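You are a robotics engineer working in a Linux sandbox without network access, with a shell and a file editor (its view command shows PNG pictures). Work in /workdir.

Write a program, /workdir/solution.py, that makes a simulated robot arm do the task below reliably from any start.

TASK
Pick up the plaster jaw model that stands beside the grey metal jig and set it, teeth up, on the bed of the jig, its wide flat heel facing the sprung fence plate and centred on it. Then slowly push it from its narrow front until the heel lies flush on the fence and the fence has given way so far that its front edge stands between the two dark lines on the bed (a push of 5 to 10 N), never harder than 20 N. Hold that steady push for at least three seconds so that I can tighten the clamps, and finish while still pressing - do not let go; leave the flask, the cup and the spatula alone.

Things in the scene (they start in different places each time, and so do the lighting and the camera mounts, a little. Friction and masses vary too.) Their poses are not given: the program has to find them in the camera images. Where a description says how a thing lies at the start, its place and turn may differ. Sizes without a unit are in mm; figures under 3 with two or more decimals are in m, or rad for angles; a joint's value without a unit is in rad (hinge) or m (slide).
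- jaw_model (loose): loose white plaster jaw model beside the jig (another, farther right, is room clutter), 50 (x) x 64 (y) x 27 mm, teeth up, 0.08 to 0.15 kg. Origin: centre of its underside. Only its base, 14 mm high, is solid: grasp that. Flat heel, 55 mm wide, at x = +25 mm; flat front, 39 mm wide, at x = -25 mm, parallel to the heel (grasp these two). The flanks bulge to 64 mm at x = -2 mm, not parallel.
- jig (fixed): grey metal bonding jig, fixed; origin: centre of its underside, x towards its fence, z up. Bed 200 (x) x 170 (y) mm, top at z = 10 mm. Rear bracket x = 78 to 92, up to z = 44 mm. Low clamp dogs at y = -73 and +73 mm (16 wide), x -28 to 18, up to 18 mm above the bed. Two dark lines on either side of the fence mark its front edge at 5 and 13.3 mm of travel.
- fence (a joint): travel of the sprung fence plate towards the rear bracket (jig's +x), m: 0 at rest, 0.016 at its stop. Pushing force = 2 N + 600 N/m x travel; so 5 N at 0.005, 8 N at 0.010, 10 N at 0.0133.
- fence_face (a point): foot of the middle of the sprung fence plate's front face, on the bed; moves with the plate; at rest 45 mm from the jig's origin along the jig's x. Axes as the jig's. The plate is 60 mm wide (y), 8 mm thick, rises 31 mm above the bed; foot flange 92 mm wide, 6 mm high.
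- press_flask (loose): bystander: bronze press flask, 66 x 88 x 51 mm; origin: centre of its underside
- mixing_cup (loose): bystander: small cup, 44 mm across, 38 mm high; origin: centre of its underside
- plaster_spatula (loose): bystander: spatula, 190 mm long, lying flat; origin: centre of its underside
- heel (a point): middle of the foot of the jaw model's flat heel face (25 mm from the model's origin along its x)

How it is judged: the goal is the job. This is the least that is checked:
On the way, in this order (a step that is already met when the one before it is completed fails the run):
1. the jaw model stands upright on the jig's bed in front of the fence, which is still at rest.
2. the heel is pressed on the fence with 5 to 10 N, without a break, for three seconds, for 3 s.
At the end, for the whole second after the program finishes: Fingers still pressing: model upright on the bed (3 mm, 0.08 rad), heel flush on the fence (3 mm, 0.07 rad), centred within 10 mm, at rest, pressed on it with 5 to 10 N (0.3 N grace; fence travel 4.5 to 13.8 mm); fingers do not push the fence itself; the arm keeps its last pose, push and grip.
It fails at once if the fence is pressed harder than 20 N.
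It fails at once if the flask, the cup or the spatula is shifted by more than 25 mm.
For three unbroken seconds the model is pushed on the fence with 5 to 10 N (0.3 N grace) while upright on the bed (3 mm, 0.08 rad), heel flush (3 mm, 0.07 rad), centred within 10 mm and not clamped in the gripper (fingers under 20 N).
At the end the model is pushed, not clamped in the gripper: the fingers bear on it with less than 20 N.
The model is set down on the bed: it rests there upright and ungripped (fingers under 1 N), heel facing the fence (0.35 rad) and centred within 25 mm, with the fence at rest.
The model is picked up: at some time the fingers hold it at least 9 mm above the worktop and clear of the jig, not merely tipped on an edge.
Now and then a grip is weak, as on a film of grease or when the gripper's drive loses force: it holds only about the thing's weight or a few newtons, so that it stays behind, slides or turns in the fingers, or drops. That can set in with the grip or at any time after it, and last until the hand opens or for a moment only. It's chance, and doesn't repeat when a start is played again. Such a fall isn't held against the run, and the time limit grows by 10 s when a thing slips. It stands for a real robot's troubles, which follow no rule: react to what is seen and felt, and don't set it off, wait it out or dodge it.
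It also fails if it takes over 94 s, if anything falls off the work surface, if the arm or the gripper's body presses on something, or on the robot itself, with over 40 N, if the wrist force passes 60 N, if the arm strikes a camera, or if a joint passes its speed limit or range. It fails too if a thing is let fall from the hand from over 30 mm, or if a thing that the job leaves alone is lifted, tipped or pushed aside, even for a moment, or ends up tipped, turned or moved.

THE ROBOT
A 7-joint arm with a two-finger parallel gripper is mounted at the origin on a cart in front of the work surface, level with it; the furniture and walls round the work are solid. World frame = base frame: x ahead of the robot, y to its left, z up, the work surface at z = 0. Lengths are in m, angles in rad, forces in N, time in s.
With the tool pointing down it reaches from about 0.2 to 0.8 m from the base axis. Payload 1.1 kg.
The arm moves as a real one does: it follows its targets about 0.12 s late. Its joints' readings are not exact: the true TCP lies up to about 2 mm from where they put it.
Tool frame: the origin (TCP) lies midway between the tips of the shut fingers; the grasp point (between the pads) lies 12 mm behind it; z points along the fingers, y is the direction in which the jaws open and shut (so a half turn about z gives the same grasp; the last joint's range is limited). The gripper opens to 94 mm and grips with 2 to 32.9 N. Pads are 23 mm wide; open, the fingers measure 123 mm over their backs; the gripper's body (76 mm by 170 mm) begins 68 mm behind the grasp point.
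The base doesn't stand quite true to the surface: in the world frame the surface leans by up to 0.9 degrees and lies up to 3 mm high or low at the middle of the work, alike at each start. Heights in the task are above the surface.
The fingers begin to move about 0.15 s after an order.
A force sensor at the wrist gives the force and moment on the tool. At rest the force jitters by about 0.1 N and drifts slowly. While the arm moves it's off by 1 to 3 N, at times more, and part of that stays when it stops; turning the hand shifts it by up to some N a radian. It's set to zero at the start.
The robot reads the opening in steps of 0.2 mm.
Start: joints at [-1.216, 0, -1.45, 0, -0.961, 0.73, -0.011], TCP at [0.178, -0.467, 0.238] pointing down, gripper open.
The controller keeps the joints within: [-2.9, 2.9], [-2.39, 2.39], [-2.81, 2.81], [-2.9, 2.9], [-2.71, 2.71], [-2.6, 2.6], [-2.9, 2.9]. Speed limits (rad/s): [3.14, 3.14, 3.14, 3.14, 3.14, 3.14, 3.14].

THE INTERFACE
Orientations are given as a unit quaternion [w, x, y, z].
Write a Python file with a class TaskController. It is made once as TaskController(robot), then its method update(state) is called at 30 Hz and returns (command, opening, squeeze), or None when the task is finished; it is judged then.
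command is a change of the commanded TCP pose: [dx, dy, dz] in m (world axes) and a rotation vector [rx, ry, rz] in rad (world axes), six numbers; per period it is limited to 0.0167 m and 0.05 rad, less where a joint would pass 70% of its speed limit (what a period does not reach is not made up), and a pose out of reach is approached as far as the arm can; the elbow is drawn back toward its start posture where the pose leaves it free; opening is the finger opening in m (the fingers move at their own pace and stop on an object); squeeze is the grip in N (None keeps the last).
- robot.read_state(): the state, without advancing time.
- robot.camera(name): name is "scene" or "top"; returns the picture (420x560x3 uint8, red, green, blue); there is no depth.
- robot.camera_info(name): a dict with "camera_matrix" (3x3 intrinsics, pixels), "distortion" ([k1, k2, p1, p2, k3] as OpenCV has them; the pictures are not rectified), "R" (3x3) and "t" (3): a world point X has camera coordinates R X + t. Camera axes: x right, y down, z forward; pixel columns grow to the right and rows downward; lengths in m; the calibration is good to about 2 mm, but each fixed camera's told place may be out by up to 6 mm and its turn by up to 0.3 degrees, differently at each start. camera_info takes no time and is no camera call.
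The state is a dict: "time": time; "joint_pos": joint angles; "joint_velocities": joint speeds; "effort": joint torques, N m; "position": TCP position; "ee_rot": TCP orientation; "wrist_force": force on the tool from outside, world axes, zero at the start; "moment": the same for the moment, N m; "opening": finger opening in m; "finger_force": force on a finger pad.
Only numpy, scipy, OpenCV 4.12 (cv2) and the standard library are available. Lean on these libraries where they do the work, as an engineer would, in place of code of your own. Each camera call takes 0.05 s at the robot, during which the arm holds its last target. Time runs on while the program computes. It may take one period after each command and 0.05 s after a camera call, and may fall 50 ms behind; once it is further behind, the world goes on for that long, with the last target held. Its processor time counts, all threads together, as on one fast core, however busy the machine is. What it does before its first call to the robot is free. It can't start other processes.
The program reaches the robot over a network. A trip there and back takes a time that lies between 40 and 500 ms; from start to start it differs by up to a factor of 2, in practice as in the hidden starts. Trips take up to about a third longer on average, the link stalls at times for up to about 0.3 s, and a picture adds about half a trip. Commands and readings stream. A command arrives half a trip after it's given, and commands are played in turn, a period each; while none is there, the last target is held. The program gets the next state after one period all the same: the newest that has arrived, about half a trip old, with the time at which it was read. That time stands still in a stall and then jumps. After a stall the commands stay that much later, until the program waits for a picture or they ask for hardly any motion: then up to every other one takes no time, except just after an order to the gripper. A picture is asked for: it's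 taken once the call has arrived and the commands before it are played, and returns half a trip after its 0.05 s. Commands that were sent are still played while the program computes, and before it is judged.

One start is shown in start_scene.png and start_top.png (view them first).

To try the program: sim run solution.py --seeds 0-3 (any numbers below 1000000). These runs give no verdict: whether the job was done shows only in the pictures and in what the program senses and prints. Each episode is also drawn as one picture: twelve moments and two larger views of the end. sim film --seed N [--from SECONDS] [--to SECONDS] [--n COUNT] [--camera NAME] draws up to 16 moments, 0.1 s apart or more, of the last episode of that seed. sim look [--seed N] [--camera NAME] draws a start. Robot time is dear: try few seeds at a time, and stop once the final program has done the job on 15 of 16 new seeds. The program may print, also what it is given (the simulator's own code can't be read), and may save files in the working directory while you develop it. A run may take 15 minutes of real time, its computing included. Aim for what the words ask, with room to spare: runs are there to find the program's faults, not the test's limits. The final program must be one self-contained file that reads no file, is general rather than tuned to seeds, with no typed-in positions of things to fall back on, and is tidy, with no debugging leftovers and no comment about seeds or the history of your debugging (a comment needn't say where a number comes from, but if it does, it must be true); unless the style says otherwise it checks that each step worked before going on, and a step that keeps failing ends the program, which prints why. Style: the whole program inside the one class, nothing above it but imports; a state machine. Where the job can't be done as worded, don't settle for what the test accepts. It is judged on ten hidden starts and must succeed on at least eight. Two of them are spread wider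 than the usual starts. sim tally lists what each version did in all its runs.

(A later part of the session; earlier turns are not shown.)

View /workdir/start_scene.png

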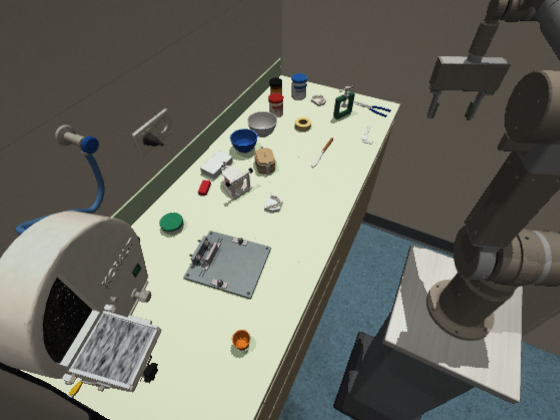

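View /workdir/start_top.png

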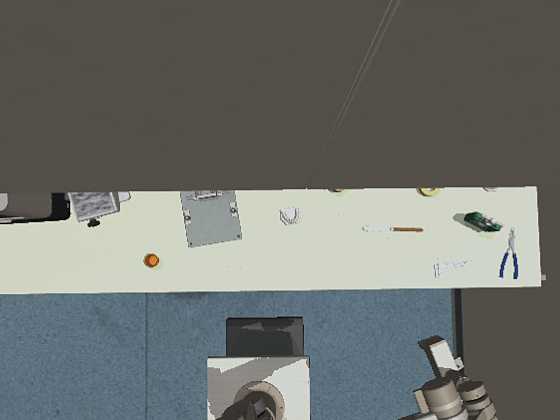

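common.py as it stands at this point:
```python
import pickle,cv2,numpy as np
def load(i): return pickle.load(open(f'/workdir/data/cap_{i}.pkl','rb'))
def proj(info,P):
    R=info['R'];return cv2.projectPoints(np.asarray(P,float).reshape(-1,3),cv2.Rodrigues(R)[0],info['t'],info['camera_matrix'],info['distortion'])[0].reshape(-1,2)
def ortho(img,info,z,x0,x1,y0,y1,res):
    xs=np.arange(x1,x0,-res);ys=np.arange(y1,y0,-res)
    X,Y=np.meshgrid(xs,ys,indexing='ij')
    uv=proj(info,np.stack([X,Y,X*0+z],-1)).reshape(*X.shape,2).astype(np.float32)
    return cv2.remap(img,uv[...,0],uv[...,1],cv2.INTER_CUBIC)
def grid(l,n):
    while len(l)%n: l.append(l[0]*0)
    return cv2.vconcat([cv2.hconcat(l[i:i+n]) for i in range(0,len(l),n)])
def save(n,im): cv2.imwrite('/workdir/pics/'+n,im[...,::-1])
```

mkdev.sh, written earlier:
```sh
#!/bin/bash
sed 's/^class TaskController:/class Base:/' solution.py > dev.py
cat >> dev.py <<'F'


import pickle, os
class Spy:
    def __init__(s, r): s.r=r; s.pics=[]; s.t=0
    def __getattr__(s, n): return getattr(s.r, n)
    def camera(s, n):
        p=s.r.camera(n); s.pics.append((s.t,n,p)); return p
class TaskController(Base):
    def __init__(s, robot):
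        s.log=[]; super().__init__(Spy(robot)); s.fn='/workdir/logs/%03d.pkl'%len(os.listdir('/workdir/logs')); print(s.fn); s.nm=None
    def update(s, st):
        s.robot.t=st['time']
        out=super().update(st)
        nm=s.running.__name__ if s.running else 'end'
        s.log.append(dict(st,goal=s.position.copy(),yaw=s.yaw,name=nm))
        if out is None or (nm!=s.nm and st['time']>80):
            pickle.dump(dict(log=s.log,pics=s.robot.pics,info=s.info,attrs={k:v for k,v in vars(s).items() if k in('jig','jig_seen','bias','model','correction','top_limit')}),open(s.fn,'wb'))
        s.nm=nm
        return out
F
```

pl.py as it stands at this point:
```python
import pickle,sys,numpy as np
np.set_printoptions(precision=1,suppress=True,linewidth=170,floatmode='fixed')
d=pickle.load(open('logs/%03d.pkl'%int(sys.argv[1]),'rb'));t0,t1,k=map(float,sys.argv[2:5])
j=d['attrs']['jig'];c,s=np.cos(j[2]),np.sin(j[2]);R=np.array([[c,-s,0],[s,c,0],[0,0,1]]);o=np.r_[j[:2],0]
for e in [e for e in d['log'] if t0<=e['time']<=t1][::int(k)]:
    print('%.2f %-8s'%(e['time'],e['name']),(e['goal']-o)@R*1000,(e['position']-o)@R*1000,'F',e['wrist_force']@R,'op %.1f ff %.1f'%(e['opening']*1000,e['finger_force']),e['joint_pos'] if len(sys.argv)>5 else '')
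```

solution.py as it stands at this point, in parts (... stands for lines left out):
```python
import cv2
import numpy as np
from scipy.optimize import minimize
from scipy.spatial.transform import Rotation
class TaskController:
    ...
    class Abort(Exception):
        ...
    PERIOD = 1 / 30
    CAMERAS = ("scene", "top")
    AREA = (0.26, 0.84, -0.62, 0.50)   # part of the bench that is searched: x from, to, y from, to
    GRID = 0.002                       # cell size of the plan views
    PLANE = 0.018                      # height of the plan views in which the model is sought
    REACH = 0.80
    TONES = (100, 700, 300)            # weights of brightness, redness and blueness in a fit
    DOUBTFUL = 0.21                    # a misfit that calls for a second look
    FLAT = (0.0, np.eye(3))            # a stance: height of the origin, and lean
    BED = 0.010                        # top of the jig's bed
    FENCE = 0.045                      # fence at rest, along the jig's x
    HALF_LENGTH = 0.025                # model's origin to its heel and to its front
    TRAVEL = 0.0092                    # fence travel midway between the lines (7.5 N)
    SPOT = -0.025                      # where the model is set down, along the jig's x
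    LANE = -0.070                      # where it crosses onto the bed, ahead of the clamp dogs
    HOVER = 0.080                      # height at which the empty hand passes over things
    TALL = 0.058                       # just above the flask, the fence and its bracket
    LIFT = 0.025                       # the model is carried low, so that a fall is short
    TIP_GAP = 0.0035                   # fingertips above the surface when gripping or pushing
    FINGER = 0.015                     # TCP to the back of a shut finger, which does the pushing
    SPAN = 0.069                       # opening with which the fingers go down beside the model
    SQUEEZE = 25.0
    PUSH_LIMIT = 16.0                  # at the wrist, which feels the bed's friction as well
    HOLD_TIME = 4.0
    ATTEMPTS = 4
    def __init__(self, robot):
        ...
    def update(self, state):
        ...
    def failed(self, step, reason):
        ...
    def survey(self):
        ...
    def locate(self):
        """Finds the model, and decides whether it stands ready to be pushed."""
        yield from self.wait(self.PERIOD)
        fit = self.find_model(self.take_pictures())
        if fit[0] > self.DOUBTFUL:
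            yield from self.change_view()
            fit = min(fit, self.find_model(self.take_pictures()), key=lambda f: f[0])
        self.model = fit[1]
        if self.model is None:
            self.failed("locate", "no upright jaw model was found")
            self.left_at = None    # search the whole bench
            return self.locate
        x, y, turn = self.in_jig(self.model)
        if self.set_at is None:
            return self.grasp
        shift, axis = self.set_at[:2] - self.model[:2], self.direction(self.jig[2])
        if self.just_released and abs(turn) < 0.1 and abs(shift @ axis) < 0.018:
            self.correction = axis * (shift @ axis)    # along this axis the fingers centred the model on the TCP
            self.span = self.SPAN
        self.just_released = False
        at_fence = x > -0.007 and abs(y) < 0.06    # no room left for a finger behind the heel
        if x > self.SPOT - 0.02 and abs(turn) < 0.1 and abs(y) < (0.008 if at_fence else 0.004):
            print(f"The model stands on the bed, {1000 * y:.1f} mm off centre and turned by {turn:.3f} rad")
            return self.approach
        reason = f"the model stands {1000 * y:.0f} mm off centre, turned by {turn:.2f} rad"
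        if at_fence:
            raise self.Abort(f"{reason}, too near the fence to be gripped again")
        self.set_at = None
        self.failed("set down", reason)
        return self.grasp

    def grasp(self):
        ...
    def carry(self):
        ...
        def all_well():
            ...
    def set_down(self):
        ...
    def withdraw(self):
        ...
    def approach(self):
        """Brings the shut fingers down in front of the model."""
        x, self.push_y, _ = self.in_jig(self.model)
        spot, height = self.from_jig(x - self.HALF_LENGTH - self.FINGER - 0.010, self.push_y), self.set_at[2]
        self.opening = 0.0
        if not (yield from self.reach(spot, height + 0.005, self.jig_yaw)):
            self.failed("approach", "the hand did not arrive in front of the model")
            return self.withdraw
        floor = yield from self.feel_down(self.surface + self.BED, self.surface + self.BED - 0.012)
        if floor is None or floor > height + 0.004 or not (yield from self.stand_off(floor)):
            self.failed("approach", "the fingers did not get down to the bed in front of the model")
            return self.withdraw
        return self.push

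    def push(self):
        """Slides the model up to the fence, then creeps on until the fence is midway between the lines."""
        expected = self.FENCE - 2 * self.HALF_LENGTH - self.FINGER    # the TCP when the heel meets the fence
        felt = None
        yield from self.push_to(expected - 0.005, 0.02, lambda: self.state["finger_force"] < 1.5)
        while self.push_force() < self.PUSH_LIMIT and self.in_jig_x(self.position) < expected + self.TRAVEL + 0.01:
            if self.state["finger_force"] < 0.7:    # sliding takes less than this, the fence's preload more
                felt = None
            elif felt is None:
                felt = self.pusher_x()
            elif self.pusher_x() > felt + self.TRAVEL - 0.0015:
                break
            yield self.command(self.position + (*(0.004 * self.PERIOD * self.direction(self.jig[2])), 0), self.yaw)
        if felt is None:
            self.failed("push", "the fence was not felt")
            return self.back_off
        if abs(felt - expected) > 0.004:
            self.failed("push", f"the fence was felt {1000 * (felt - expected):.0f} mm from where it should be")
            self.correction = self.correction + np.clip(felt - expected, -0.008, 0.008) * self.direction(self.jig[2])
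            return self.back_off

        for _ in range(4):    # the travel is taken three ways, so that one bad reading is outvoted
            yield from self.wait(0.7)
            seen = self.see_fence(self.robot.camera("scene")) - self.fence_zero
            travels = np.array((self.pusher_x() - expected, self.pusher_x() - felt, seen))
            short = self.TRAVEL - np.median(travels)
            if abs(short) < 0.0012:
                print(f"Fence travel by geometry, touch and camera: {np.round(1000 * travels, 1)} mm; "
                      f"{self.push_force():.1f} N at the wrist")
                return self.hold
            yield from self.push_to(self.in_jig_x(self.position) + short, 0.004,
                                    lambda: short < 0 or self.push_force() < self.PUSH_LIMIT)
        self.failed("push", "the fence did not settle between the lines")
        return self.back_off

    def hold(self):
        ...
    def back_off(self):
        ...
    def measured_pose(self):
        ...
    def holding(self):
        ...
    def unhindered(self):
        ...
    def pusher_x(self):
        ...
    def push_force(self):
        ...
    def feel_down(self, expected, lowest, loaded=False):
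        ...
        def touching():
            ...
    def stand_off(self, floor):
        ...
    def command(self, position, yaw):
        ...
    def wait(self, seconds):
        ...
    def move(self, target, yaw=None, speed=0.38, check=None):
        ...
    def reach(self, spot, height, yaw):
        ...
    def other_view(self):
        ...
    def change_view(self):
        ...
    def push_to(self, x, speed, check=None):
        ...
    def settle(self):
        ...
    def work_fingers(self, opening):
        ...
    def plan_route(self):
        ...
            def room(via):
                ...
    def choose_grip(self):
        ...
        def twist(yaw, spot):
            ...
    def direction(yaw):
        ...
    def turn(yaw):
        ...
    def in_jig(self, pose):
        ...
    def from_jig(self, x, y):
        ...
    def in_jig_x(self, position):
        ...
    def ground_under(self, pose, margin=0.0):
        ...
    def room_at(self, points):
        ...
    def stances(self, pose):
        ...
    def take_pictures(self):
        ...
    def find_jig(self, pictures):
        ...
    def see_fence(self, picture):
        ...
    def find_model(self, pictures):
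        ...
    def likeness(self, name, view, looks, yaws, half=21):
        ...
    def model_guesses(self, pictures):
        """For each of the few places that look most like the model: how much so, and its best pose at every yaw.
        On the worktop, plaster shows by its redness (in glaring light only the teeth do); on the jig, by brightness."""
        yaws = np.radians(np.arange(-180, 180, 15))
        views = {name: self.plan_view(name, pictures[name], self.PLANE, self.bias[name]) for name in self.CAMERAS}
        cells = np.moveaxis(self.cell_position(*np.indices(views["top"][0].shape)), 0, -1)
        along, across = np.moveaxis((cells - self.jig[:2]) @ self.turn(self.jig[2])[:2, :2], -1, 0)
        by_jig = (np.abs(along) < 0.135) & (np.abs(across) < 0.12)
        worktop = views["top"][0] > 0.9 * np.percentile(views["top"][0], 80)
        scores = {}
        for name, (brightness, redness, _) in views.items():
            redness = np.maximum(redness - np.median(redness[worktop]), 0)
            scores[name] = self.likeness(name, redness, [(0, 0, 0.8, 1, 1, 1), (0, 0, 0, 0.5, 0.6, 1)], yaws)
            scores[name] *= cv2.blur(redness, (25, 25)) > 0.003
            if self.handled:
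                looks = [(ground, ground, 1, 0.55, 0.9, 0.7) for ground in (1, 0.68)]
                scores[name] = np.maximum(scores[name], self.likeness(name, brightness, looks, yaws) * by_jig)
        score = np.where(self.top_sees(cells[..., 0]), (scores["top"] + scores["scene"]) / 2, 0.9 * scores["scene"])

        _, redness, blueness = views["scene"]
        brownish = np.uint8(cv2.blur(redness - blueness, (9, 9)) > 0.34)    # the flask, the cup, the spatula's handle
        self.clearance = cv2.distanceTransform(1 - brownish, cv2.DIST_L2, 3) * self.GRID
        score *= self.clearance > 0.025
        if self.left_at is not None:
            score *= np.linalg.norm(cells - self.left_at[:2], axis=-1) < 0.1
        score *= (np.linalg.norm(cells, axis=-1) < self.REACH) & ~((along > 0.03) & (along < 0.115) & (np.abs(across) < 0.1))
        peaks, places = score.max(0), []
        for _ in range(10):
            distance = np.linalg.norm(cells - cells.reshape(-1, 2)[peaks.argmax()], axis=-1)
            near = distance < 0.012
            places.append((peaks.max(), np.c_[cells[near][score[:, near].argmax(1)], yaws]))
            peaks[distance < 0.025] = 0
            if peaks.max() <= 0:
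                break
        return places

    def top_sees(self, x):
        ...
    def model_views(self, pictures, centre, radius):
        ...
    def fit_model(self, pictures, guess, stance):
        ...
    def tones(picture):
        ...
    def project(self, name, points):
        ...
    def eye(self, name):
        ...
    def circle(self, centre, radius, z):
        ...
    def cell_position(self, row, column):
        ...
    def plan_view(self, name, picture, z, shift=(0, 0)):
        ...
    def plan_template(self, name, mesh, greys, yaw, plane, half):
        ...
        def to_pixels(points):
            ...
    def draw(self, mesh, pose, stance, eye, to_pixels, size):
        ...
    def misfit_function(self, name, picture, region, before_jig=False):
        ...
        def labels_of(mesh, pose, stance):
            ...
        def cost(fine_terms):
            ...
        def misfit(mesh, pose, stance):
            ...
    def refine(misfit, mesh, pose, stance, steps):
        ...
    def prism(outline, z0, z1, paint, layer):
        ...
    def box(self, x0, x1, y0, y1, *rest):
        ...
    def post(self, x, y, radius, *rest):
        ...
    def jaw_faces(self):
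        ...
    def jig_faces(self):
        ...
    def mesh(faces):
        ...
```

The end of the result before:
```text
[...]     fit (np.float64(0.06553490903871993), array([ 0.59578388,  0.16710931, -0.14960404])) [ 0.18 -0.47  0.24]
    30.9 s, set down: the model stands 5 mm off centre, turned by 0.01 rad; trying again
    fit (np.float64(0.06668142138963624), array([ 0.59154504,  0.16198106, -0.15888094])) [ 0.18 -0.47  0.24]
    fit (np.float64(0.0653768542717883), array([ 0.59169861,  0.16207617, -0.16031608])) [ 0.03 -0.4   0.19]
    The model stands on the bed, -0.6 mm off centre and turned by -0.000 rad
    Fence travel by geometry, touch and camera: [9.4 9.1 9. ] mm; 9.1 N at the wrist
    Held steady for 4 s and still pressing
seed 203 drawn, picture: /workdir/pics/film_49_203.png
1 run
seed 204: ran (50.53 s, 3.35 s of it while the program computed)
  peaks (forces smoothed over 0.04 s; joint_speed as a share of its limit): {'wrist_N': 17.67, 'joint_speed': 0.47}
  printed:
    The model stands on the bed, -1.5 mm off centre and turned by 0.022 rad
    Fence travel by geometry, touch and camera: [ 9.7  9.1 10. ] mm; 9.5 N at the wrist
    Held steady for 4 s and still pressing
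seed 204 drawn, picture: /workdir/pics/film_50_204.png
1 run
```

```bash
cd /workdir; python3 - <<'E'
s=open('solution.py').read()
def rep(a,b):
    global s
    assert s.count(a)==1,a
    s=s.replace(a,b)
rep('''        score *= (np.linalg.norm(cells, axis=-1) < self.REACH) & ~((along > 0.03) & (along < 0.115) & (np.abs(across) < 0.1))
''','''        behind_fence = (along > 0.03) & (along < 0.115) & (np.abs(across) < 0.1)
        score *= (np.linalg.norm(cells, axis=-1) < self.REACH) & ~behind_fence
''')
rep("else 0.004):","else 0.005):")
open('solution.py','w').write(s)
E
md5sum solution.py; sim run solution.py --seeds 300-303; sim run solution.py --seeds 304-307
```

```text
ab35b02973ae7e9d93a29bec2a7350a5  solution.py
seed 300: ran (50.39 s, 3.3 s of it while the program computed)
  peaks (forces smoothed over 0.04 s; joint_speed as a share of its limit): {'wrist_N': 15.65, 'joint_speed': 0.31}
  printed:
    The model stands on the bed, -0.4 mm off centre and turned by -0.007 rad
    Fence travel by geometry, touch and camera: [9.5 8.9 8.5] mm; 10.0 N at the wrist
    Held steady for 4 s and still pressing
seed 301: ran (51.08 s, 3.18 s of it while the program computed)
  peaks (forces smoothed over 0.04 s; joint_speed as a share of its limit): {'wrist_N': 15.31, 'joint_speed': 0.5}
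  printed:
    The model stands on the bed, 3.2 mm off centre and turned by 0.014 rad
    Fence travel by geometry, touch and camera: [10.6  9.1  9. ] mm; 9.0 N at the wrist
    Held steady for 4 s and still pressing
seed 302: ran (44.76 s, 3.36 s of it while the program computed)
  peaks (forces smoothed over 0.04 s; joint_speed as a share of its limit): {'wrist_N': 17.32, 'joint_speed': 0.41}
  printed:
    The model stands on the bed, 1.4 mm off centre and turned by -0.006 rad
    Fence travel by geometry, touch and camera: [7.7 8.6 9. ] mm; 9.8 N at the wrist
    Held steady for 4 s and still pressing
seed 303: ran (93.3 s, 7.12 s of it while the program computed)
  peaks (forces smoothed over 0.04 s; joint_speed as a share of its limit): {'wrist_N': 14.93, 'joint_speed': 0.31}
  printed:
    25.6 s, set down: the model stands 5 mm off centre, turned by -0.02 rad; trying again
    The model stands on the bed, -0.0 mm off centre and turned by -0.029 rad
    65.8 s, push: the fence was felt -4 mm from where it should be; trying again
    The model stands on the bed, -2.1 mm off centre and turned by 0.000 rad
    Fence travel by geometry, touch and camera: [9. 9. 9.] mm; 9.6 N at the wrist
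    Held steady for 4 s and still pressing
seed 300 drawn, picture: /workdir/pics/film_54_300.png
seed 301 drawn, picture: /workdir/pics/film_54_301.png
seed 302 drawn, picture: /workdir/pics/film_54_302.png
seed 303 drawn, picture: /workdir/pics/film_54_303.png
4 run
seed 304: ran (49.71 s, 4.08 s of it while the program computed)
  peaks (forces smoothed over 0.04 s; joint_speed as a share of its limit): {'wrist_N': 16.22, 'joint_speed': 0.51}
  printed:
    The model stands on the bed, -1.9 mm off centre and turned by 0.000 rad
    Fence travel by geometry, touch and camera: [9.8 9.1 9. ] mm; 9.5 N at the wrist
    Held steady for 4 s and still pressing
seed 305: ran (47.21 s, 3.12 s of it while the program computed)
  peaks (forces smoothed over 0.04 s; joint_speed as a share of its limit): {'wrist_N': 13.16, 'joint_speed': 0.31}
  printed:
    The model stands on the bed, 0.8 mm off centre and turned by 0.004 rad
    Fence travel by geometry, touch and camera: [7.6 8.6 8. ] mm; 9.0 N at the wrist
    Held steady for 4 s and still pressing
seed 306: ran (66.46 s, 3.79 s of it while the program computed)
  peaks (forces smoothed over 0.04 s; joint_speed as a share of its limit): {'wrist_N': 17.56, 'joint_speed': 0.59}
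  printed:
    The model stands on the bed, -4.0 mm off centre and turned by 0.006 rad
    39.7 s, push: the fence was felt -6 mm from where it should be; trying again
    The model stands on the bed, -5.3 mm off centre and turned by 0.007 rad
    Fence travel by geometry, touch and camera: [8.6 8.6 8.5] mm; 8.7 N at the wrist
    Held steady for 4 s and still pressing
seed 307: ran (48.3 s, 3.0 s of it while the program computed)
  peaks (forces smoothed over 0.04 s; joint_speed as a share of its limit): {'wrist_N': 13.34, 'joint_speed': 0.28}
  printed:
    The model stands on the bed, -2.4 mm off centre and turned by -0.000 rad
    Fence travel by geometry, touch and camera: [ 7.2  8.8 10. ] mm; 9.1 N at the wrist
    Held steady for 4 s and still pressing
seed 304 drawn, picture: /workdir/pics/film_58_304.png
seed 305 drawn, picture: /workdir/pics/film_58_305.png
seed 306 drawn, picture: /workdir/pics/film_58_306.png
seed 307 drawn, picture: /workdir/pics/film_58_307.png
4 run
```

```bash
cd /workdir; ./mkdev.sh; sim run dev.py --seeds 306 | tee o.txt; n=$(grep -o 'logs/[0-9]*' o.txt | cut -d/ -f2); python3 pl.py $n 0 30 3 | awk '/set_down|withdraw/' | sed -n 15,70p; python3 -c "
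import pickle;print(pickle.load(open('logs/%03d.pkl'%int('$n'),'rb'))['attrs'])"
```

```text
seed 306: ran (47.59 s, 2.62 s of it while the program computed)
  peaks (forces smoothed over 0.04 s; joint_speed as a share of its limit): {'wrist_N': 13.6, 'joint_speed': 0.59}
  printed:
    /workdir/logs/60709.pkl
    The model stands on the bed, -3.9 mm off centre and turned by 0.002 rad
    Fence travel by geometry, touch and camera: [8.4 8.6 8.5] mm; 9.1 N at the wrist
    Held steady for 4 s and still pressing
seed 306 drawn, picture: /workdir/pics/film_59_306.png
1 run
16.89 set_down [-25.0  -0.0  15.6] [-24.7  -0.6  19.1] F [ 0.0 -0.1 -0.7] op 49.6 ff 25.0 
16.98 set_down [-25.0  -0.0  14.8] [-24.8  -0.6  18.5] F [ 0.1 -0.2 -0.7] op 49.6 ff 25.0 
17.09 set_down [-25.0  -0.0  14.0] [-24.9  -0.6  17.2] F [-0.0 -0.2 -0.7] op 49.6 ff 25.0 
17.19 set_down [-25.0  -0.0  13.2] [-25.0  -0.6  16.3] F [-0.1 -0.3 -0.9] op 49.6 ff 25.0 
17.29 set_down [-25.0  -0.0  12.4] [-24.9  -0.6  16.0] F [-0.4 -0.2  1.5] op 49.6 ff 25.0 
17.39 set_down [-25.0  -0.0  14.0] [-24.7  -0.6  15.9] F [-1.1 -0.2  5.0] op 49.6 ff 25.0 
17.48 set_down [-25.0  -0.0  16.9] [-24.6  -0.6  15.9] F [-1.7 -0.2  8.6] op 49.6 ff 25.0 
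17.57 set_down [-25.0  -0.0  16.9] [-24.4  -0.6  15.9] F [-2.3 -0.2 11.1] op 49.6 ff 25.0 
17.69 set_down [-25.0  -0.0  16.9] [-24.4  -0.6  15.9] F [-2.2 -0.2 11.2] op 49.6 ff 25.0 
17.79 set_down [-25.0  -0.0  16.9] [-24.4  -0.6  15.9] F [-2.3 -0.4 11.2] op 49.6 ff 25.0 
17.88 withdraw [-25.0  -0.0  16.9] [-24.4  -0.6  15.9] F [-2.2 -0.3 11.2] op 49.6 ff 25.0 
17.99 withdraw [-25.0  -0.0  16.9] [-24.4  -0.6  15.9] F [-2.3 -0.2 11.2] op 49.6 ff 25.0 
18.06 withdraw [-25.0  -0.0  16.9] [-24.4  -0.6  15.9] F [-2.3 -0.3 11.3] op 49.6 ff 25.0 
18.06 withdraw [-25.0  -0.0  16.9] [-24.4  -0.6  15.9] F [-2.3 -0.3 11.3] op 49.6 ff 25.0 
18.27 withdraw [-25.0  -0.0  16.9] [-24.3  -0.6  15.8] F [ 0.2 -0.1  0.9] op 53.3 ff 0.0 
18.39 withdraw [-25.0  -0.0  16.9] [-24.5  -0.6  15.6] F [-0.1  0.0 -0.1] op 54.5 ff 0.0 
18.49 withdraw [-25.0  -0.0  16.9] [-24.4  -0.6  15.6] F [ 0.1  0.0 -0.0] op 54.5 ff 0.0 
18.59 withdraw [-25.0  -0.0  16.9] [-25.3  -0.6  15.4] F [-0.1  0.1 -0.3] op 54.7 ff 0.0 
18.68 withdraw [-25.0  -0.0  16.9] [-25.5  -0.6  15.4] F [ 0.1 -0.2  0.0] op 54.7 ff 0.0 
18.79 withdraw [-25.0  -0.0  16.9] [-26.0  -0.6  15.4] F [ 0.0 -0.0 -0.1] op 54.7 ff 0.0 
18.88 withdraw [-25.0  -0.0  16.9] [-26.2  -0.6  15.4] F [ 0.2 -0.2 -0.1] op 54.7 ff 0.0 
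18.92 withdraw [-25.0  -0.0  16.9] [-26.3  -0.6  15.4] F [-0.0 -0.1 -0.0] op 54.7 ff 0.0 
19.09 withdraw [-25.0  -0.0  16.9] [-26.5  -0.6  15.3] F [ 0.3 -0.1 -0.2] op 54.7 ff 0.0 
19.19 withdraw [-25.0  -0.0  16.9] [-26.5  -0.6  15.3] F [0.2 0.0 0.0] op 54.7 ff 0.0 
19.27 withdraw [-25.0  -0.0  16.9] [-26.4  -0.6  15.8] F [ 0.2 -0.0 -0.2] op 54.7 ff 0.0 
19.39 withdraw [-25.0  -0.0  16.9] [-26.1  -0.6  16.5] F [ 0.3  0.0 -0.4] op 61.2 ff 0.0 
19.49 withdraw [-25.0  -0.0  16.9] [-26.0  -0.6  16.8] F [ 0.3 -0.2 -0.0] op 63.3 ff 0.0 
19.58 withdraw [-25.0  -0.0  16.9] [-25.4  -0.2  17.4] F [ 0.0 -0.2 -0.1] op 63.5 ff 0.0 
19.68 withdraw [-25.0  -0.0  16.9] [-25.1  -0.2  17.7] F [-0.0 -0.1 -0.2] op 63.5 ff 0.0 
19.79 withdraw [-25.0  -0.0  16.9] [-25.0  -0.2  17.7] F [-0.0 -0.1 -0.1] op 63.5 ff 0.0 
19.89 withdraw [-25.0  -0.0  18.5] [-25.0  -0.2  17.7] F [ 0.0 -0.1 -0.1] op 63.5 ff 0.0 
19.99 withdraw [-25.0  -0.0  26.1] [-25.0  -0.2  17.7] F [ 0.1 -0.2 -0.1] op 63.5 ff 0.0 
20.08 withdraw [-25.0  -0.0  38.7] [-25.0  -0.2  17.8] F [ 0.0 -0.2 -0.1] op 63.5 ff 0.0 
20.19 withdraw [-25.0  -0.0  53.4] [-25.4  -0.2  18.6] F [-0.2 -0.1 -0.7] op 63.5 ff 0.0 
20.28 withdraw [-25.0  -0.0  67.0] [-25.9  -0.2  23.7] F [-0.4 -0.3 -0.4] op 63.5 ff 0.0 
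20.39 withdraw [-25.0  -0.0  76.6] [-25.5  -0.2  36.3] F [ 0.3 -0.8 -0.9] op 63.5 ff 0.0 
20.49 withdraw [-25.0  -0.0  80.0] [-24.7  -0.2  51.3] F [ 0.2 -0.9  0.7] op 63.5 ff 0.0 
20.58 withdraw [-26.3  -1.2  80.4] [-24.2  -0.2  64.7] F [-0.0 -0.1  0.4] op 63.5 ff 0.0 
20.69 withdraw [-30.2  -5.0  81.5] [-24.0  -0.2  76.5] F [-0.3 -0.2  0.5] op 63.5 ff 0.0 
20.78 withdraw [-36.7 -11.1  83.4] [-24.0  -0.2  81.1] F [-0.1 -0.4  0.4] op 63.5 ff 0.0 
20.87 withdraw [-45.7 -19.7  86.0] [-24.6  -0.2  81.9] F [ 0.2 -0.3 -0.4] op 63.5 ff 0.0 
20.98 withdraw [-57.1 -30.6  89.3] [-26.0  -0.2  85.1] F [ 0.1  0.4 -0.5] op 63.5 ff 0.0 
21.07 withdraw [-70.9 -43.6  93.3] [-31.3  -3.7  86.1] F [ 1.0  0.2 -0.3] op 63.5 ff 0.0 
21.19 withdraw [-86.8 -58.7  97.9] [-42.0 -13.9  87.4] F [ 0.4 -0.1 -0.5] op 63.5 ff 0.0 
21.29 withdraw [-104.7  -75.8  103.1] [-53.2 -25.3  90.0] F [ 0.1  0.4 -0.3] op 63.5 ff 0.0 
21.39 withdraw [-124.5  -94.6  108.8] [-66.0 -38.0  93.8] F [-0.2  0.6 -0.4] op 63.5 ff 0.0 
21.49 withdraw [-146.0 -115.0  115.0] [-81.1 -52.4  98.4] F [0.1 0.3 0.3] op 63.5 ff 0.0 
21.59 withdraw [-168.9 -136.8  121.7] [-98.3 -68.8 103.4] F [-0.1 -1.1  0.5] op 63.5 ff 0.0 
21.68 withdraw [-193.1 -159.8  128.7] [-115.7  -85.4  108.6] F [ 0.9 -0.3 -1.1] op 63.5 ff 0.0 
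21.79 withdraw [-218.2 -183.7  135.9] [-138.1 -106.8  115.2] F [ 0.5 -0.9 -1.1] op 63.5 ff 0.0 
21.89 withdraw [-244.1 -208.3  143.5] [-160.4 -128.1  121.7] F [ 0.5 -1.0 -0.8] op 63.5 ff 0.0 
21.99 withdraw [-270.6 -233.4  151.1] [-184.0 -150.6  128.7] F [ 0.2 -1.2 -1.2] op 63.5 ff 0.0 
22.09 withdraw [-297.3 -258.8  158.8] [-208.6 -174.2  135.9] F [ 0.4 -0.2 -0.4] op 63.5 ff 0.0 
22.18 withdraw [-323.9 -284.2  166.6] [-229.8 -194.5  142.1] F [ 0.5  0.6 -0.3] op 63.5 ff 0.0 
22.28 withdraw [-350.4 -309.3  174.2] [-257.6 -221.7  150.3] F [-0.2  1.4 -0.3] op 63.5 ff 0.0 
22.39 withdraw [-376.3 -333.9  181.7] [-285.5 -249.6  158.7] F [ 0.8  0.2 -0.2] op 63.5 ff 0.0 
{'correction': array([-0.00158688, -0.00035142]), 'top_limit': np.float64(0.662), 'jig_seen': {'scene': array([0.620275  , 0.16052185, 0.21875566]), 'top': array([0.62450142, 0.16314925, 0.21711266])}, 'jig': array([0.62238821, 0.16183555, 0.21793416]), 'bias': {'scene': array([-0.00211321, -0.0013137 ,  0.0008215 ]), 'top': array([ 0.00211321,  0.0013137 , -0.0008215 ])}, 'model': array([0.60101425, 0.15311609, 0.21953654])}
```

```bash
cd /workdir; python3 - <<'E'
s=open('solution.py').read()
def rep(a,b):
    global s
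    assert s.count(a)==1,a
    s=s.replace(a,b)
i=s.index("        if abs(felt - expected) > 0.004:");j=s.index("        for _ in range(4):    # the travel")
s=s[:i]+"\n"+s[j:]
rep('''            short = self.TRAVEL - np.median(travels)
''','''            gap = felt - expected    # a few mm if a finger nudged the model on leaving it
            if abs(gap) > (0.008 if abs(seen - travels[1]) < 0.002 else 0.004):
                self.failed("push", f"the fence was felt {1000 * gap:.0f} mm from where it should be")
                self.correction = self.correction + np.clip(gap, -0.008, 0.008) * self.direction(self.jig[2])
                return self.back_off
            short = self.TRAVEL - np.median(travels)
''')
rep("self.FINGER - 0.010, self.push_y)","self.FINGER - 0.013, self.push_y)")
open('solution.py','w').write(s)
E
sed -n '/def push(self/,/def hold(/p' solution.py; md5sum solution.py; sim run solution.py --seeds 400-403; sim run solution.py --seeds 404-407
```

```text
    def push(self):
        """Slides the model up to the fence, then creeps on until the fence is midway between the lines."""
        expected = self.FENCE - 2 * self.HALF_LENGTH - self.FINGER    # the TCP when the heel meets the fence
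        felt = None
        yield from self.push_to(expected - 0.005, 0.02, lambda: self.state["finger_force"] < 1.5)
        while self.push_force() < self.PUSH_LIMIT and self.in_jig_x(self.position) < expected + self.TRAVEL + 0.01:
            if self.state["finger_force"] < 0.7:    # sliding takes less than this, the fence's preload more
                felt = None
            elif felt is None:
                felt = self.pusher_x()
            elif self.pusher_x() > felt + self.TRAVEL - 0.0015:
                break
            yield self.command(self.position + (*(0.004 * self.PERIOD * self.direction(self.jig[2])), 0), self.yaw)
        if felt is None:
            self.failed("push", "the fence was not felt")
            return self.back_off

        for _ in range(4):    # the travel is taken three ways, so that one bad reading is outvoted
            yield from self.wait(0.7)
            seen = self.see_fence(self.robot.camera("scene")) - self.fence_zero
            travels = np.array((self.pusher_x() - expected, self.pusher_x() - felt, seen))
            gap = felt - expected    # a few mm if a finger nudged the model on leaving it
            if abs(gap) > (0.008 if abs(seen - travels[1]) < 0.002 else 0.004):
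                self.failed("push", f"the fence was felt {1000 * gap:.0f} mm from where it should be")
                self.correction = self.correction + np.clip(gap, -0.008, 0.008) * self.direction(self.jig[2])
                return self.back_off
            short = self.TRAVEL - np.median(travels)
            if abs(short) < 0.0012:
                print(f"Fence travel by geometry, touch and camera: {np.round(1000 * travels, 1)} mm; "
                      f"{self.push_force():.1f} N at the wrist")
                return self.hold
            yield from self.push_to(self.in_jig_x(self.position) + short, 0.004,
                                    lambda: short < 0 or self.push_force() < self.PUSH_LIMIT)
        self.failed("push", "the fence did not settle between the lines")
        return self.back_off

    def hold(self):
43a3a5c3b22151df6c17c3bd3a59c895  solution.py
seed 400: ran (50.8 s, 3.03 s of it while the program computed)
  peaks (forces smoothed over 0.04 s; joint_speed as a share of its limit): {'wrist_N': 16.02, 'joint_speed': 0.35}
  printed:
    The model stands on the bed, -0.1 mm off centre and turned by 0.013 rad
    Fence travel by geometry, touch and camera: [ 8.7  9.6 -8.5] mm; 10.3 N at the wrist
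    Held steady for 4 s and still pressing
seed 401: ran (45.87 s, 2.57 s of it while the program computed)
  peaks (forces smoothed over 0.04 s; joint_speed as a share of its limit): {'wrist_N': 16.21, 'joint_speed': 0.37}
  printed:
    The model stands on the bed, -2.7 mm off centre and turned by 0.001 rad
    Fence travel by geometry, touch and camera: [9.3 8.7 8.5] mm; 9.7 N at the wrist
    Held steady for 4 s and still pressing
seed 402: ran (48.8 s, 2.97 s of it while the program computed)
  peaks (forces smoothed over 0.04 s; joint_speed as a share of its limit): {'wrist_N': 15.42, 'joint_speed': 0.32}
  printed:
    The model stands on the bed, 1.6 mm off centre and turned by 0.010 rad
    Fence travel by geometry, touch and camera: [7.8 8.8 9. ] mm; 9.3 N at the wrist
    Held steady for 4 s and still pressing
seed 403: ran (48.97 s, 3.02 s of it while the program computed)
  peaks (forces smoothed over 0.04 s; joint_speed as a share of its limit): {'wrist_N': 14.6, 'joint_speed': 0.3}
  printed:
    The model stands on the bed, -2.4 mm off centre and turned by -0.013 rad
    Fence travel by geometry, touch and camera: [9.1 9.2 9.5] mm; 9.7 N at the wrist
    Held steady for 4 s and still pressing
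seed 400 drawn, picture: /workdir/pics/film_63_400.png
seed 401 drawn, picture: /workdir/pics/film_63_401.png
seed 402 drawn, picture: /workdir/pics/film_63_402.png
seed 403 drawn, picture: /workdir/pics/film_63_403.png
4 run
seed 404: ran (49.13 s, 2.73 s of it while the program computed)
  peaks (forces smoothed over 0.04 s; joint_speed as a share of its limit): {'wrist_N': 13.49, 'joint_speed': 0.36}
  printed:
    The model stands on the bed, 0.2 mm off centre and turned by 0.007 rad
    Fence travel by geometry, touch and camera: [9.4 9.2 8.5] mm; 9.7 N at the wrist
    Held steady for 4 s and still pressing
seed 405: ran (48.19 s, 2.95 s of it while the program computed)
  peaks (forces smoothed over 0.04 s; joint_speed as a share of its limit): {'wrist_N': 13.48, 'joint_speed': 0.26}
  printed:
    The model stands on the bed, -1.1 mm off centre and turned by -0.000 rad
    Fence travel by geometry, touch and camera: [8.8 8.9 9. ] mm; 9.0 N at the wrist
    Held steady for 4 s and still pressing
seed 406: ran (47.68 s, 3.26 s of it while the program computed)
  peaks (forces smoothed over 0.04 s; joint_speed as a share of its limit): {'wrist_N': 14.47, 'joint_speed': 0.38}
  printed:
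    The model stands on the bed, -1.8 mm off centre and turned by -0.007 rad
    Fence travel by geometry, touch and camera: [7.8 8.8 8.5] mm; 9.1 N at the wrist
    Held steady for 4 s and still pressing
seed 407: ran (50.47 s, 3.31 s of it while the program computed)
  peaks (forces smoothed over 0.04 s; joint_speed as a share of its limit): {'wrist_N': 15.7, 'joint_speed': 0.42}
  printed:
    The model stands on the bed, 1.0 mm off centre and turned by -0.009 rad
    Fence travel by geometry, touch and camera: [9.2 8.9 9. ] mm; 9.9 N at the wrist
    Held steady for 4 s and still pressing
seed 404 drawn, picture: /workdir/pics/film_67_404.png
seed 405 drawn, picture: /workdir/pics/film_67_405.png
seed 406 drawn, picture: /workdir/pics/film_67_406.png
seed 407 drawn, picture: /workdir/pics/film_67_407.png
4 run
```

```bash
cd /workdir; sim run solution.py --seeds 408-411; sim run solution.py --seeds 412-415; python3 - <<'E'
import cv2,glob
from common import grid
l=[]
for s in range(400,416):
    im=cv2.imread(glob.glob(f'pics/film_*_{s}.png')[0])[675:,600:]
    c=cv2.resize(im[200:340,170:330],None,fx=3,fy=3,interpolation=cv2.INTER_CUBIC);cv2.putText(c,str(s),(5,25),0,.8,(0,0,255),2);l.append(c)
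cv2.imwrite('pics/z.png',grid(l,4))
E
```

View /workdir/pics/z.png

```text
seed 408: ran (46.31 s, 3.3 s of it while the program computed)
  peaks (forces smoothed over 0.04 s; joint_speed as a share of its limit): {'wrist_N': 14.04, 'joint_speed': 0.29}
  printed:
    The model stands on the bed, 1.3 mm off centre and turned by 0.001 rad
    Fence travel by geometry, touch and camera: [8.6 8.6 9. ] mm; 9.2 N at the wrist
    Held steady for 4 s and still pressing
seed 409: ran (47.05 s, 3.06 s of it while the program computed)
  peaks (forces smoothed over 0.04 s; joint_speed as a share of its limit): {'wrist_N': 15.56, 'joint_speed': 0.29}
  printed:
    The model stands on the bed, -1.1 mm off centre and turned by -0.000 rad
    Fence travel by geometry, touch and camera: [9.4 8.9 9. ] mm; 10.0 N at the wrist
    Held steady for 4 s and still pressing
seed 410: ran (52.16 s, 3.26 s of it while the program computed)
  peaks (forces smoothed over 0.04 s; joint_speed as a share of its limit): {'wrist_N': 12.38, 'joint_speed': 0.31}
  printed:
    The model stands on the bed, 2.5 mm off centre and turned by -0.002 rad
    Fence travel by geometry, touch and camera: [7.9 9.  8.5] mm; 9.5 N at the wrist
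    Held steady for 4 s and still pressing
seed 411: ran (49.22 s, 3.48 s of it while the program computed)
  peaks (forces smoothed over 0.04 s; joint_speed as a share of its limit): {'wrist_N': 19.53, 'joint_speed': 0.32}
  printed:
    The model stands on the bed, -3.2 mm off centre and turned by 0.014 rad
    Fence travel by geometry, touch and camera: [8.8 9.4 8.5] mm; 9.8 N at the wrist
    Held steady for 4 s and still pressing
seed 408 drawn, picture: /workdir/pics/film_71_408.png
seed 409 drawn, picture: /workdir/pics/film_71_409.png
seed 410 drawn, picture: /workdir/pics/film_71_410.png
seed 411 drawn, picture: /workdir/pics/film_71_411.png
4 run
seed 412: ran (49.26 s, 3.39 s of it while the program computed)
  peaks (forces smoothed over 0.04 s; joint_speed as a share of its limit): {'wrist_N': 14.68, 'joint_speed': 0.54}
  printed:
    The model stands on the bed, -0.4 mm off centre and turned by -0.003 rad
    Fence travel by geometry, touch and camera: [8.5 8.8 9. ] mm; 9.0 N at the wrist
    Held steady for 4 s and still pressing
seed 413: ran (51.17 s, 3.23 s of it while the program computed)
  peaks (forces smoothed over 0.04 s; joint_speed as a share of its limit): {'wrist_N': 13.05, 'joint_speed': 0.33}
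  printed:
    The model stands on the bed, 3.0 mm off centre and turned by 0.002 rad
    Fence travel by geometry, touch and camera: [8.5 9.2 8.5] mm; 9.5 N at the wrist
    Held steady for 4 s and still pressing
seed 414: ran (50.62 s, 3.23 s of it while the program computed)
  peaks (forces smoothed over 0.04 s; joint_speed as a share of its limit): {'wrist_N': 14.44, 'joint_speed': 0.33}
  printed:
    The model stands on the bed, 1.9 mm off centre and turned by 0.010 rad
    Fence travel by geometry, touch and camera: [8.4 9.1 9. ] mm; 9.9 N at the wrist
    Held steady for 4 s and still pressing
seed 415: ran (65.83 s, 4.12 s of it while the program computed)
  peaks (forces smoothed over 0.04 s; joint_speed as a share of its limit): {'wrist_N': 13.04, 'joint_speed': 0.37}
  printed:
    13.1 s, carry: the model slipped from the fingers; trying again
    The model stands on the bed, 3.4 mm off centre and turned by -0.004 rad
    Fence travel by geometry, touch and camera: [9.4 8.8 8.5] mm; 9.5 N at the wrist
    Held steady for 4 s and still pressing
seed 412 drawn, picture: /workdir/pics/film_75_412.png
seed 413 drawn, picture: /workdir/pics/film_75_413.png
seed 414 drawn, picture: /workdir/pics/film_75_414.png
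seed 415 drawn, picture: /workdir/pics/film_75_415.png
4 run
```

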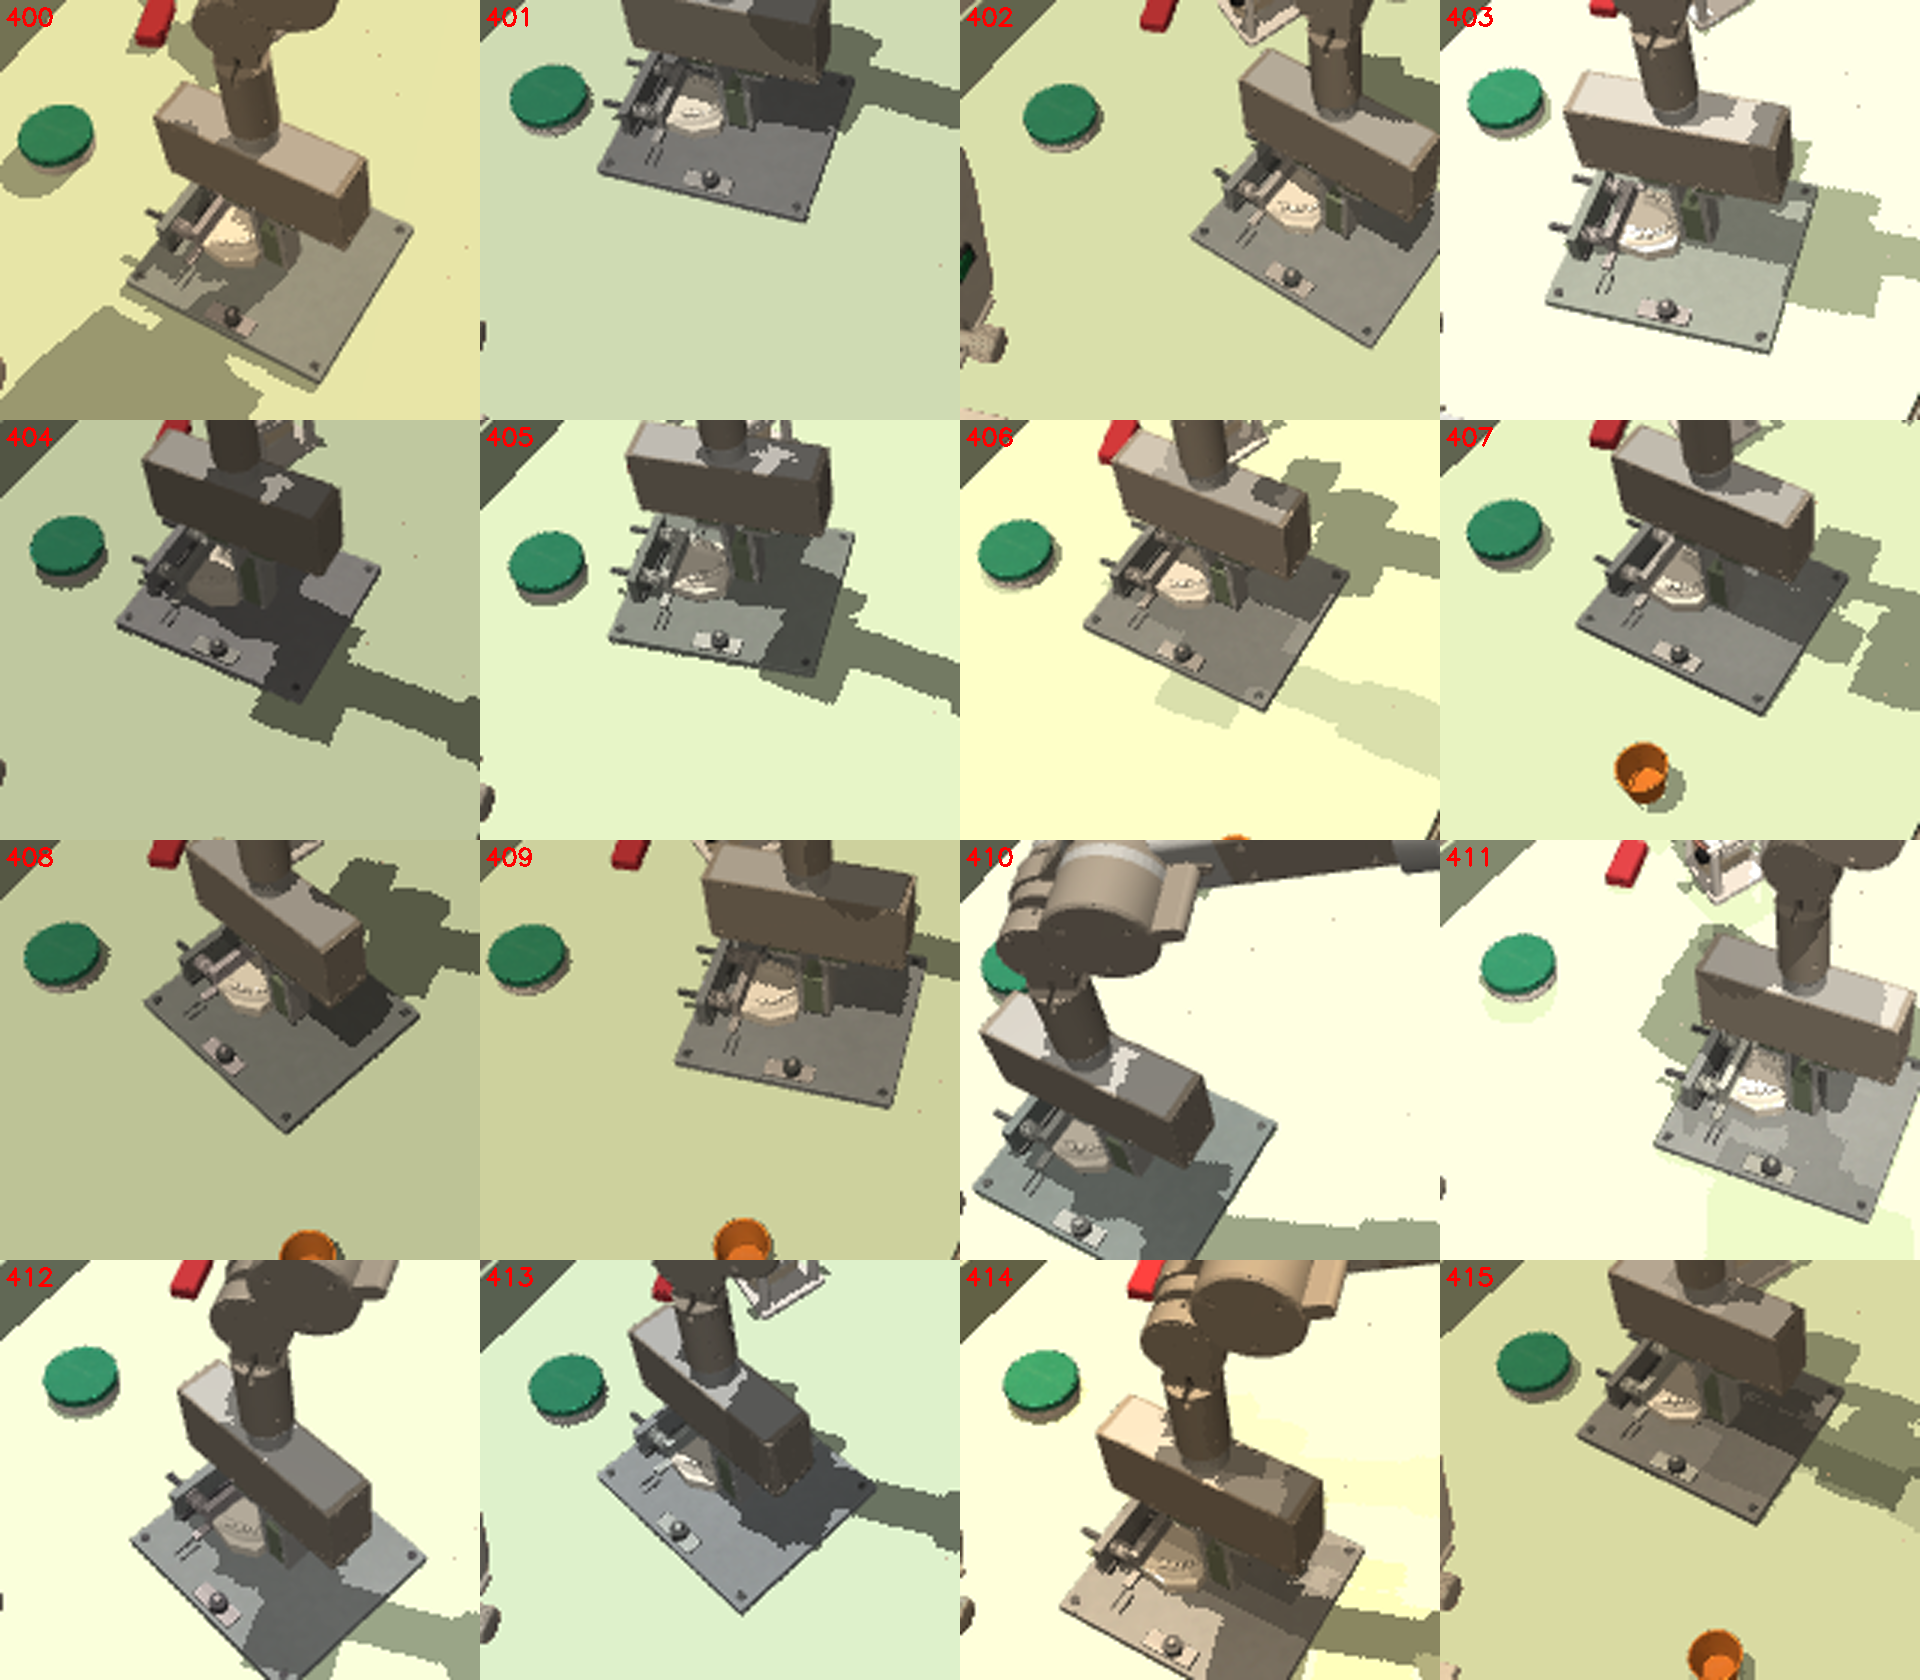

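```bash
cd /workdir; python3 - <<'E'
import cv2,subprocess,numpy as np
from common import grid
l=[]
for s in range(400,416):
    f=subprocess.run(f'sim film --seed {s} --from 0 --to {45 if s==415 else 30} --n 16',shell=True,capture_output=True,text=True).stdout.split()[-1]
    im=cv2.imread(f).astype(int);fr=[im[r*225:r*225+225,c*300:c*300+300] for r in range(4) for c in range(4)]
    d=min((abs(x-fr[0]).max(2)[40:200,90:215] for x in fr[12:]),key=lambda d:(d>25).sum())
    o=(fr[0][40:200,90:215]*.6).astype('u1');o[d>25]=(0,0,255);l.append(cv2.resize(o,None,fx=2,fy=2,interpolation=0))
cv2.imwrite('pics/z.png',grid(l,8))
E
md5sum solution.py; grep -n -i 'seed\|dbg\|debug\|open(' solution.py; head -8 solution.py; wc -l solution.py; sim tally | tail -40
```

View /workdir/pics/z.png

```text
43a3a5c3b22151df6c17c3bd3a59c895  solution.py
import cv2
import numpy as np
from scipy.optimize import minimize
from scipy.spatial.transform import Rotation


class TaskController:
    """Sets the jaw model on the jig and presses it on the sprung fence.
783 solution.py
versions 1-5: 30 runs
version 6, drop.py: 2 runs, on seeds 4-5; peak wrist force 13 N, highest fall 10 mm, largest shift of a thing to be left alone 0 mm
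version 7, drop.py: 1 runs, on seeds 4; peak wrist force 15 N, highest fall 6 mm, largest shift of a thing to be left alone 0 mm
version 8, drop.py: 1 runs, on seeds 16; peak wrist force 15 N, highest fall 0 mm, largest shift of a thing to be left alone 0 mm
version 9, solution.py: 4 runs, on seeds 100-103; peak wrist force 47 N, highest fall 1 mm, largest shift of a thing to be left alone 0 mm
version 10, dev.py: 1 runs, on seeds 100; peak wrist force 13 N, highest fall 0 mm, largest shift of a thing to be left alone 0 mm
version 11, drop.py: 1 runs, on seeds 17; peak wrist force 13 N, highest fall 0 mm, largest shift of a thing to be left alone 0 mm
version 12, solution.py: 8 runs, on seeds 200-207; peak wrist force 18 N, highest fall 0 mm, largest shift of a thing to be left alone 0 mm
version 13, drop.py: 1 runs, on seeds 203; peak wrist force 17 N, highest fall 0 mm, largest shift of a thing to be left alone 0 mm
version 14, solution.py: 1 runs, on seeds 204; peak wrist force 18 N, highest fall 0 mm, largest shift of a thing to be left alone 0 mm
version 15, solution.py: 8 runs, on seeds 300-307; peak wrist force 18 N, highest fall 0 mm, largest shift of a thing to be left alone 0 mm
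version 16, dev.py: 1 runs, on seeds 306; peak wrist force 14 N, highest fall 0 mm, largest shift of a thing to be left alone 0 mm
version 17, solution.py as it stands: 16 runs, on seeds 400-415; peak wrist force 20 N, highest fall 0 mm, largest shift of a thing to be left alone 0 mm
```

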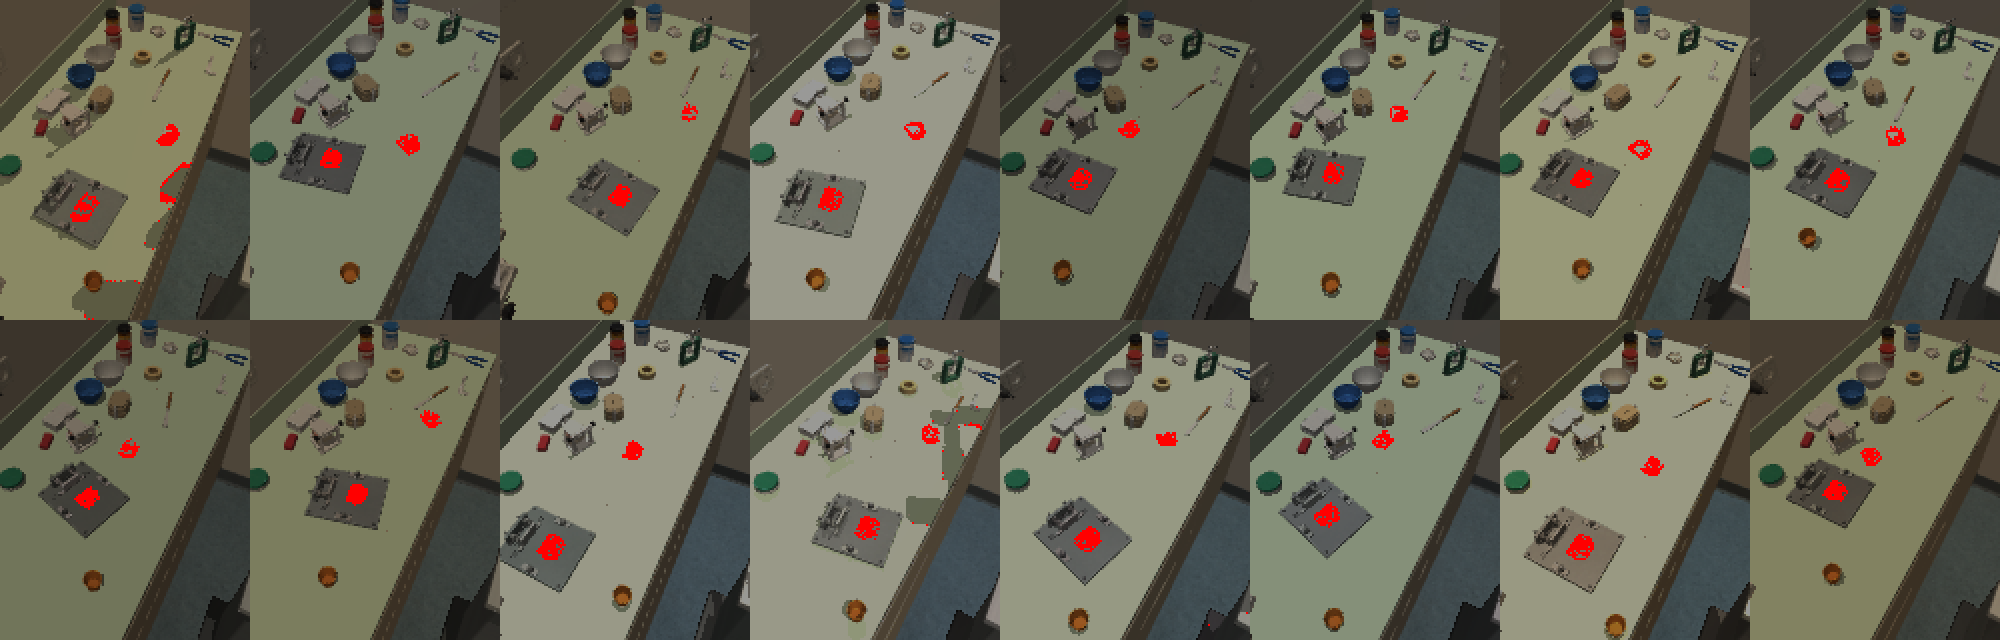

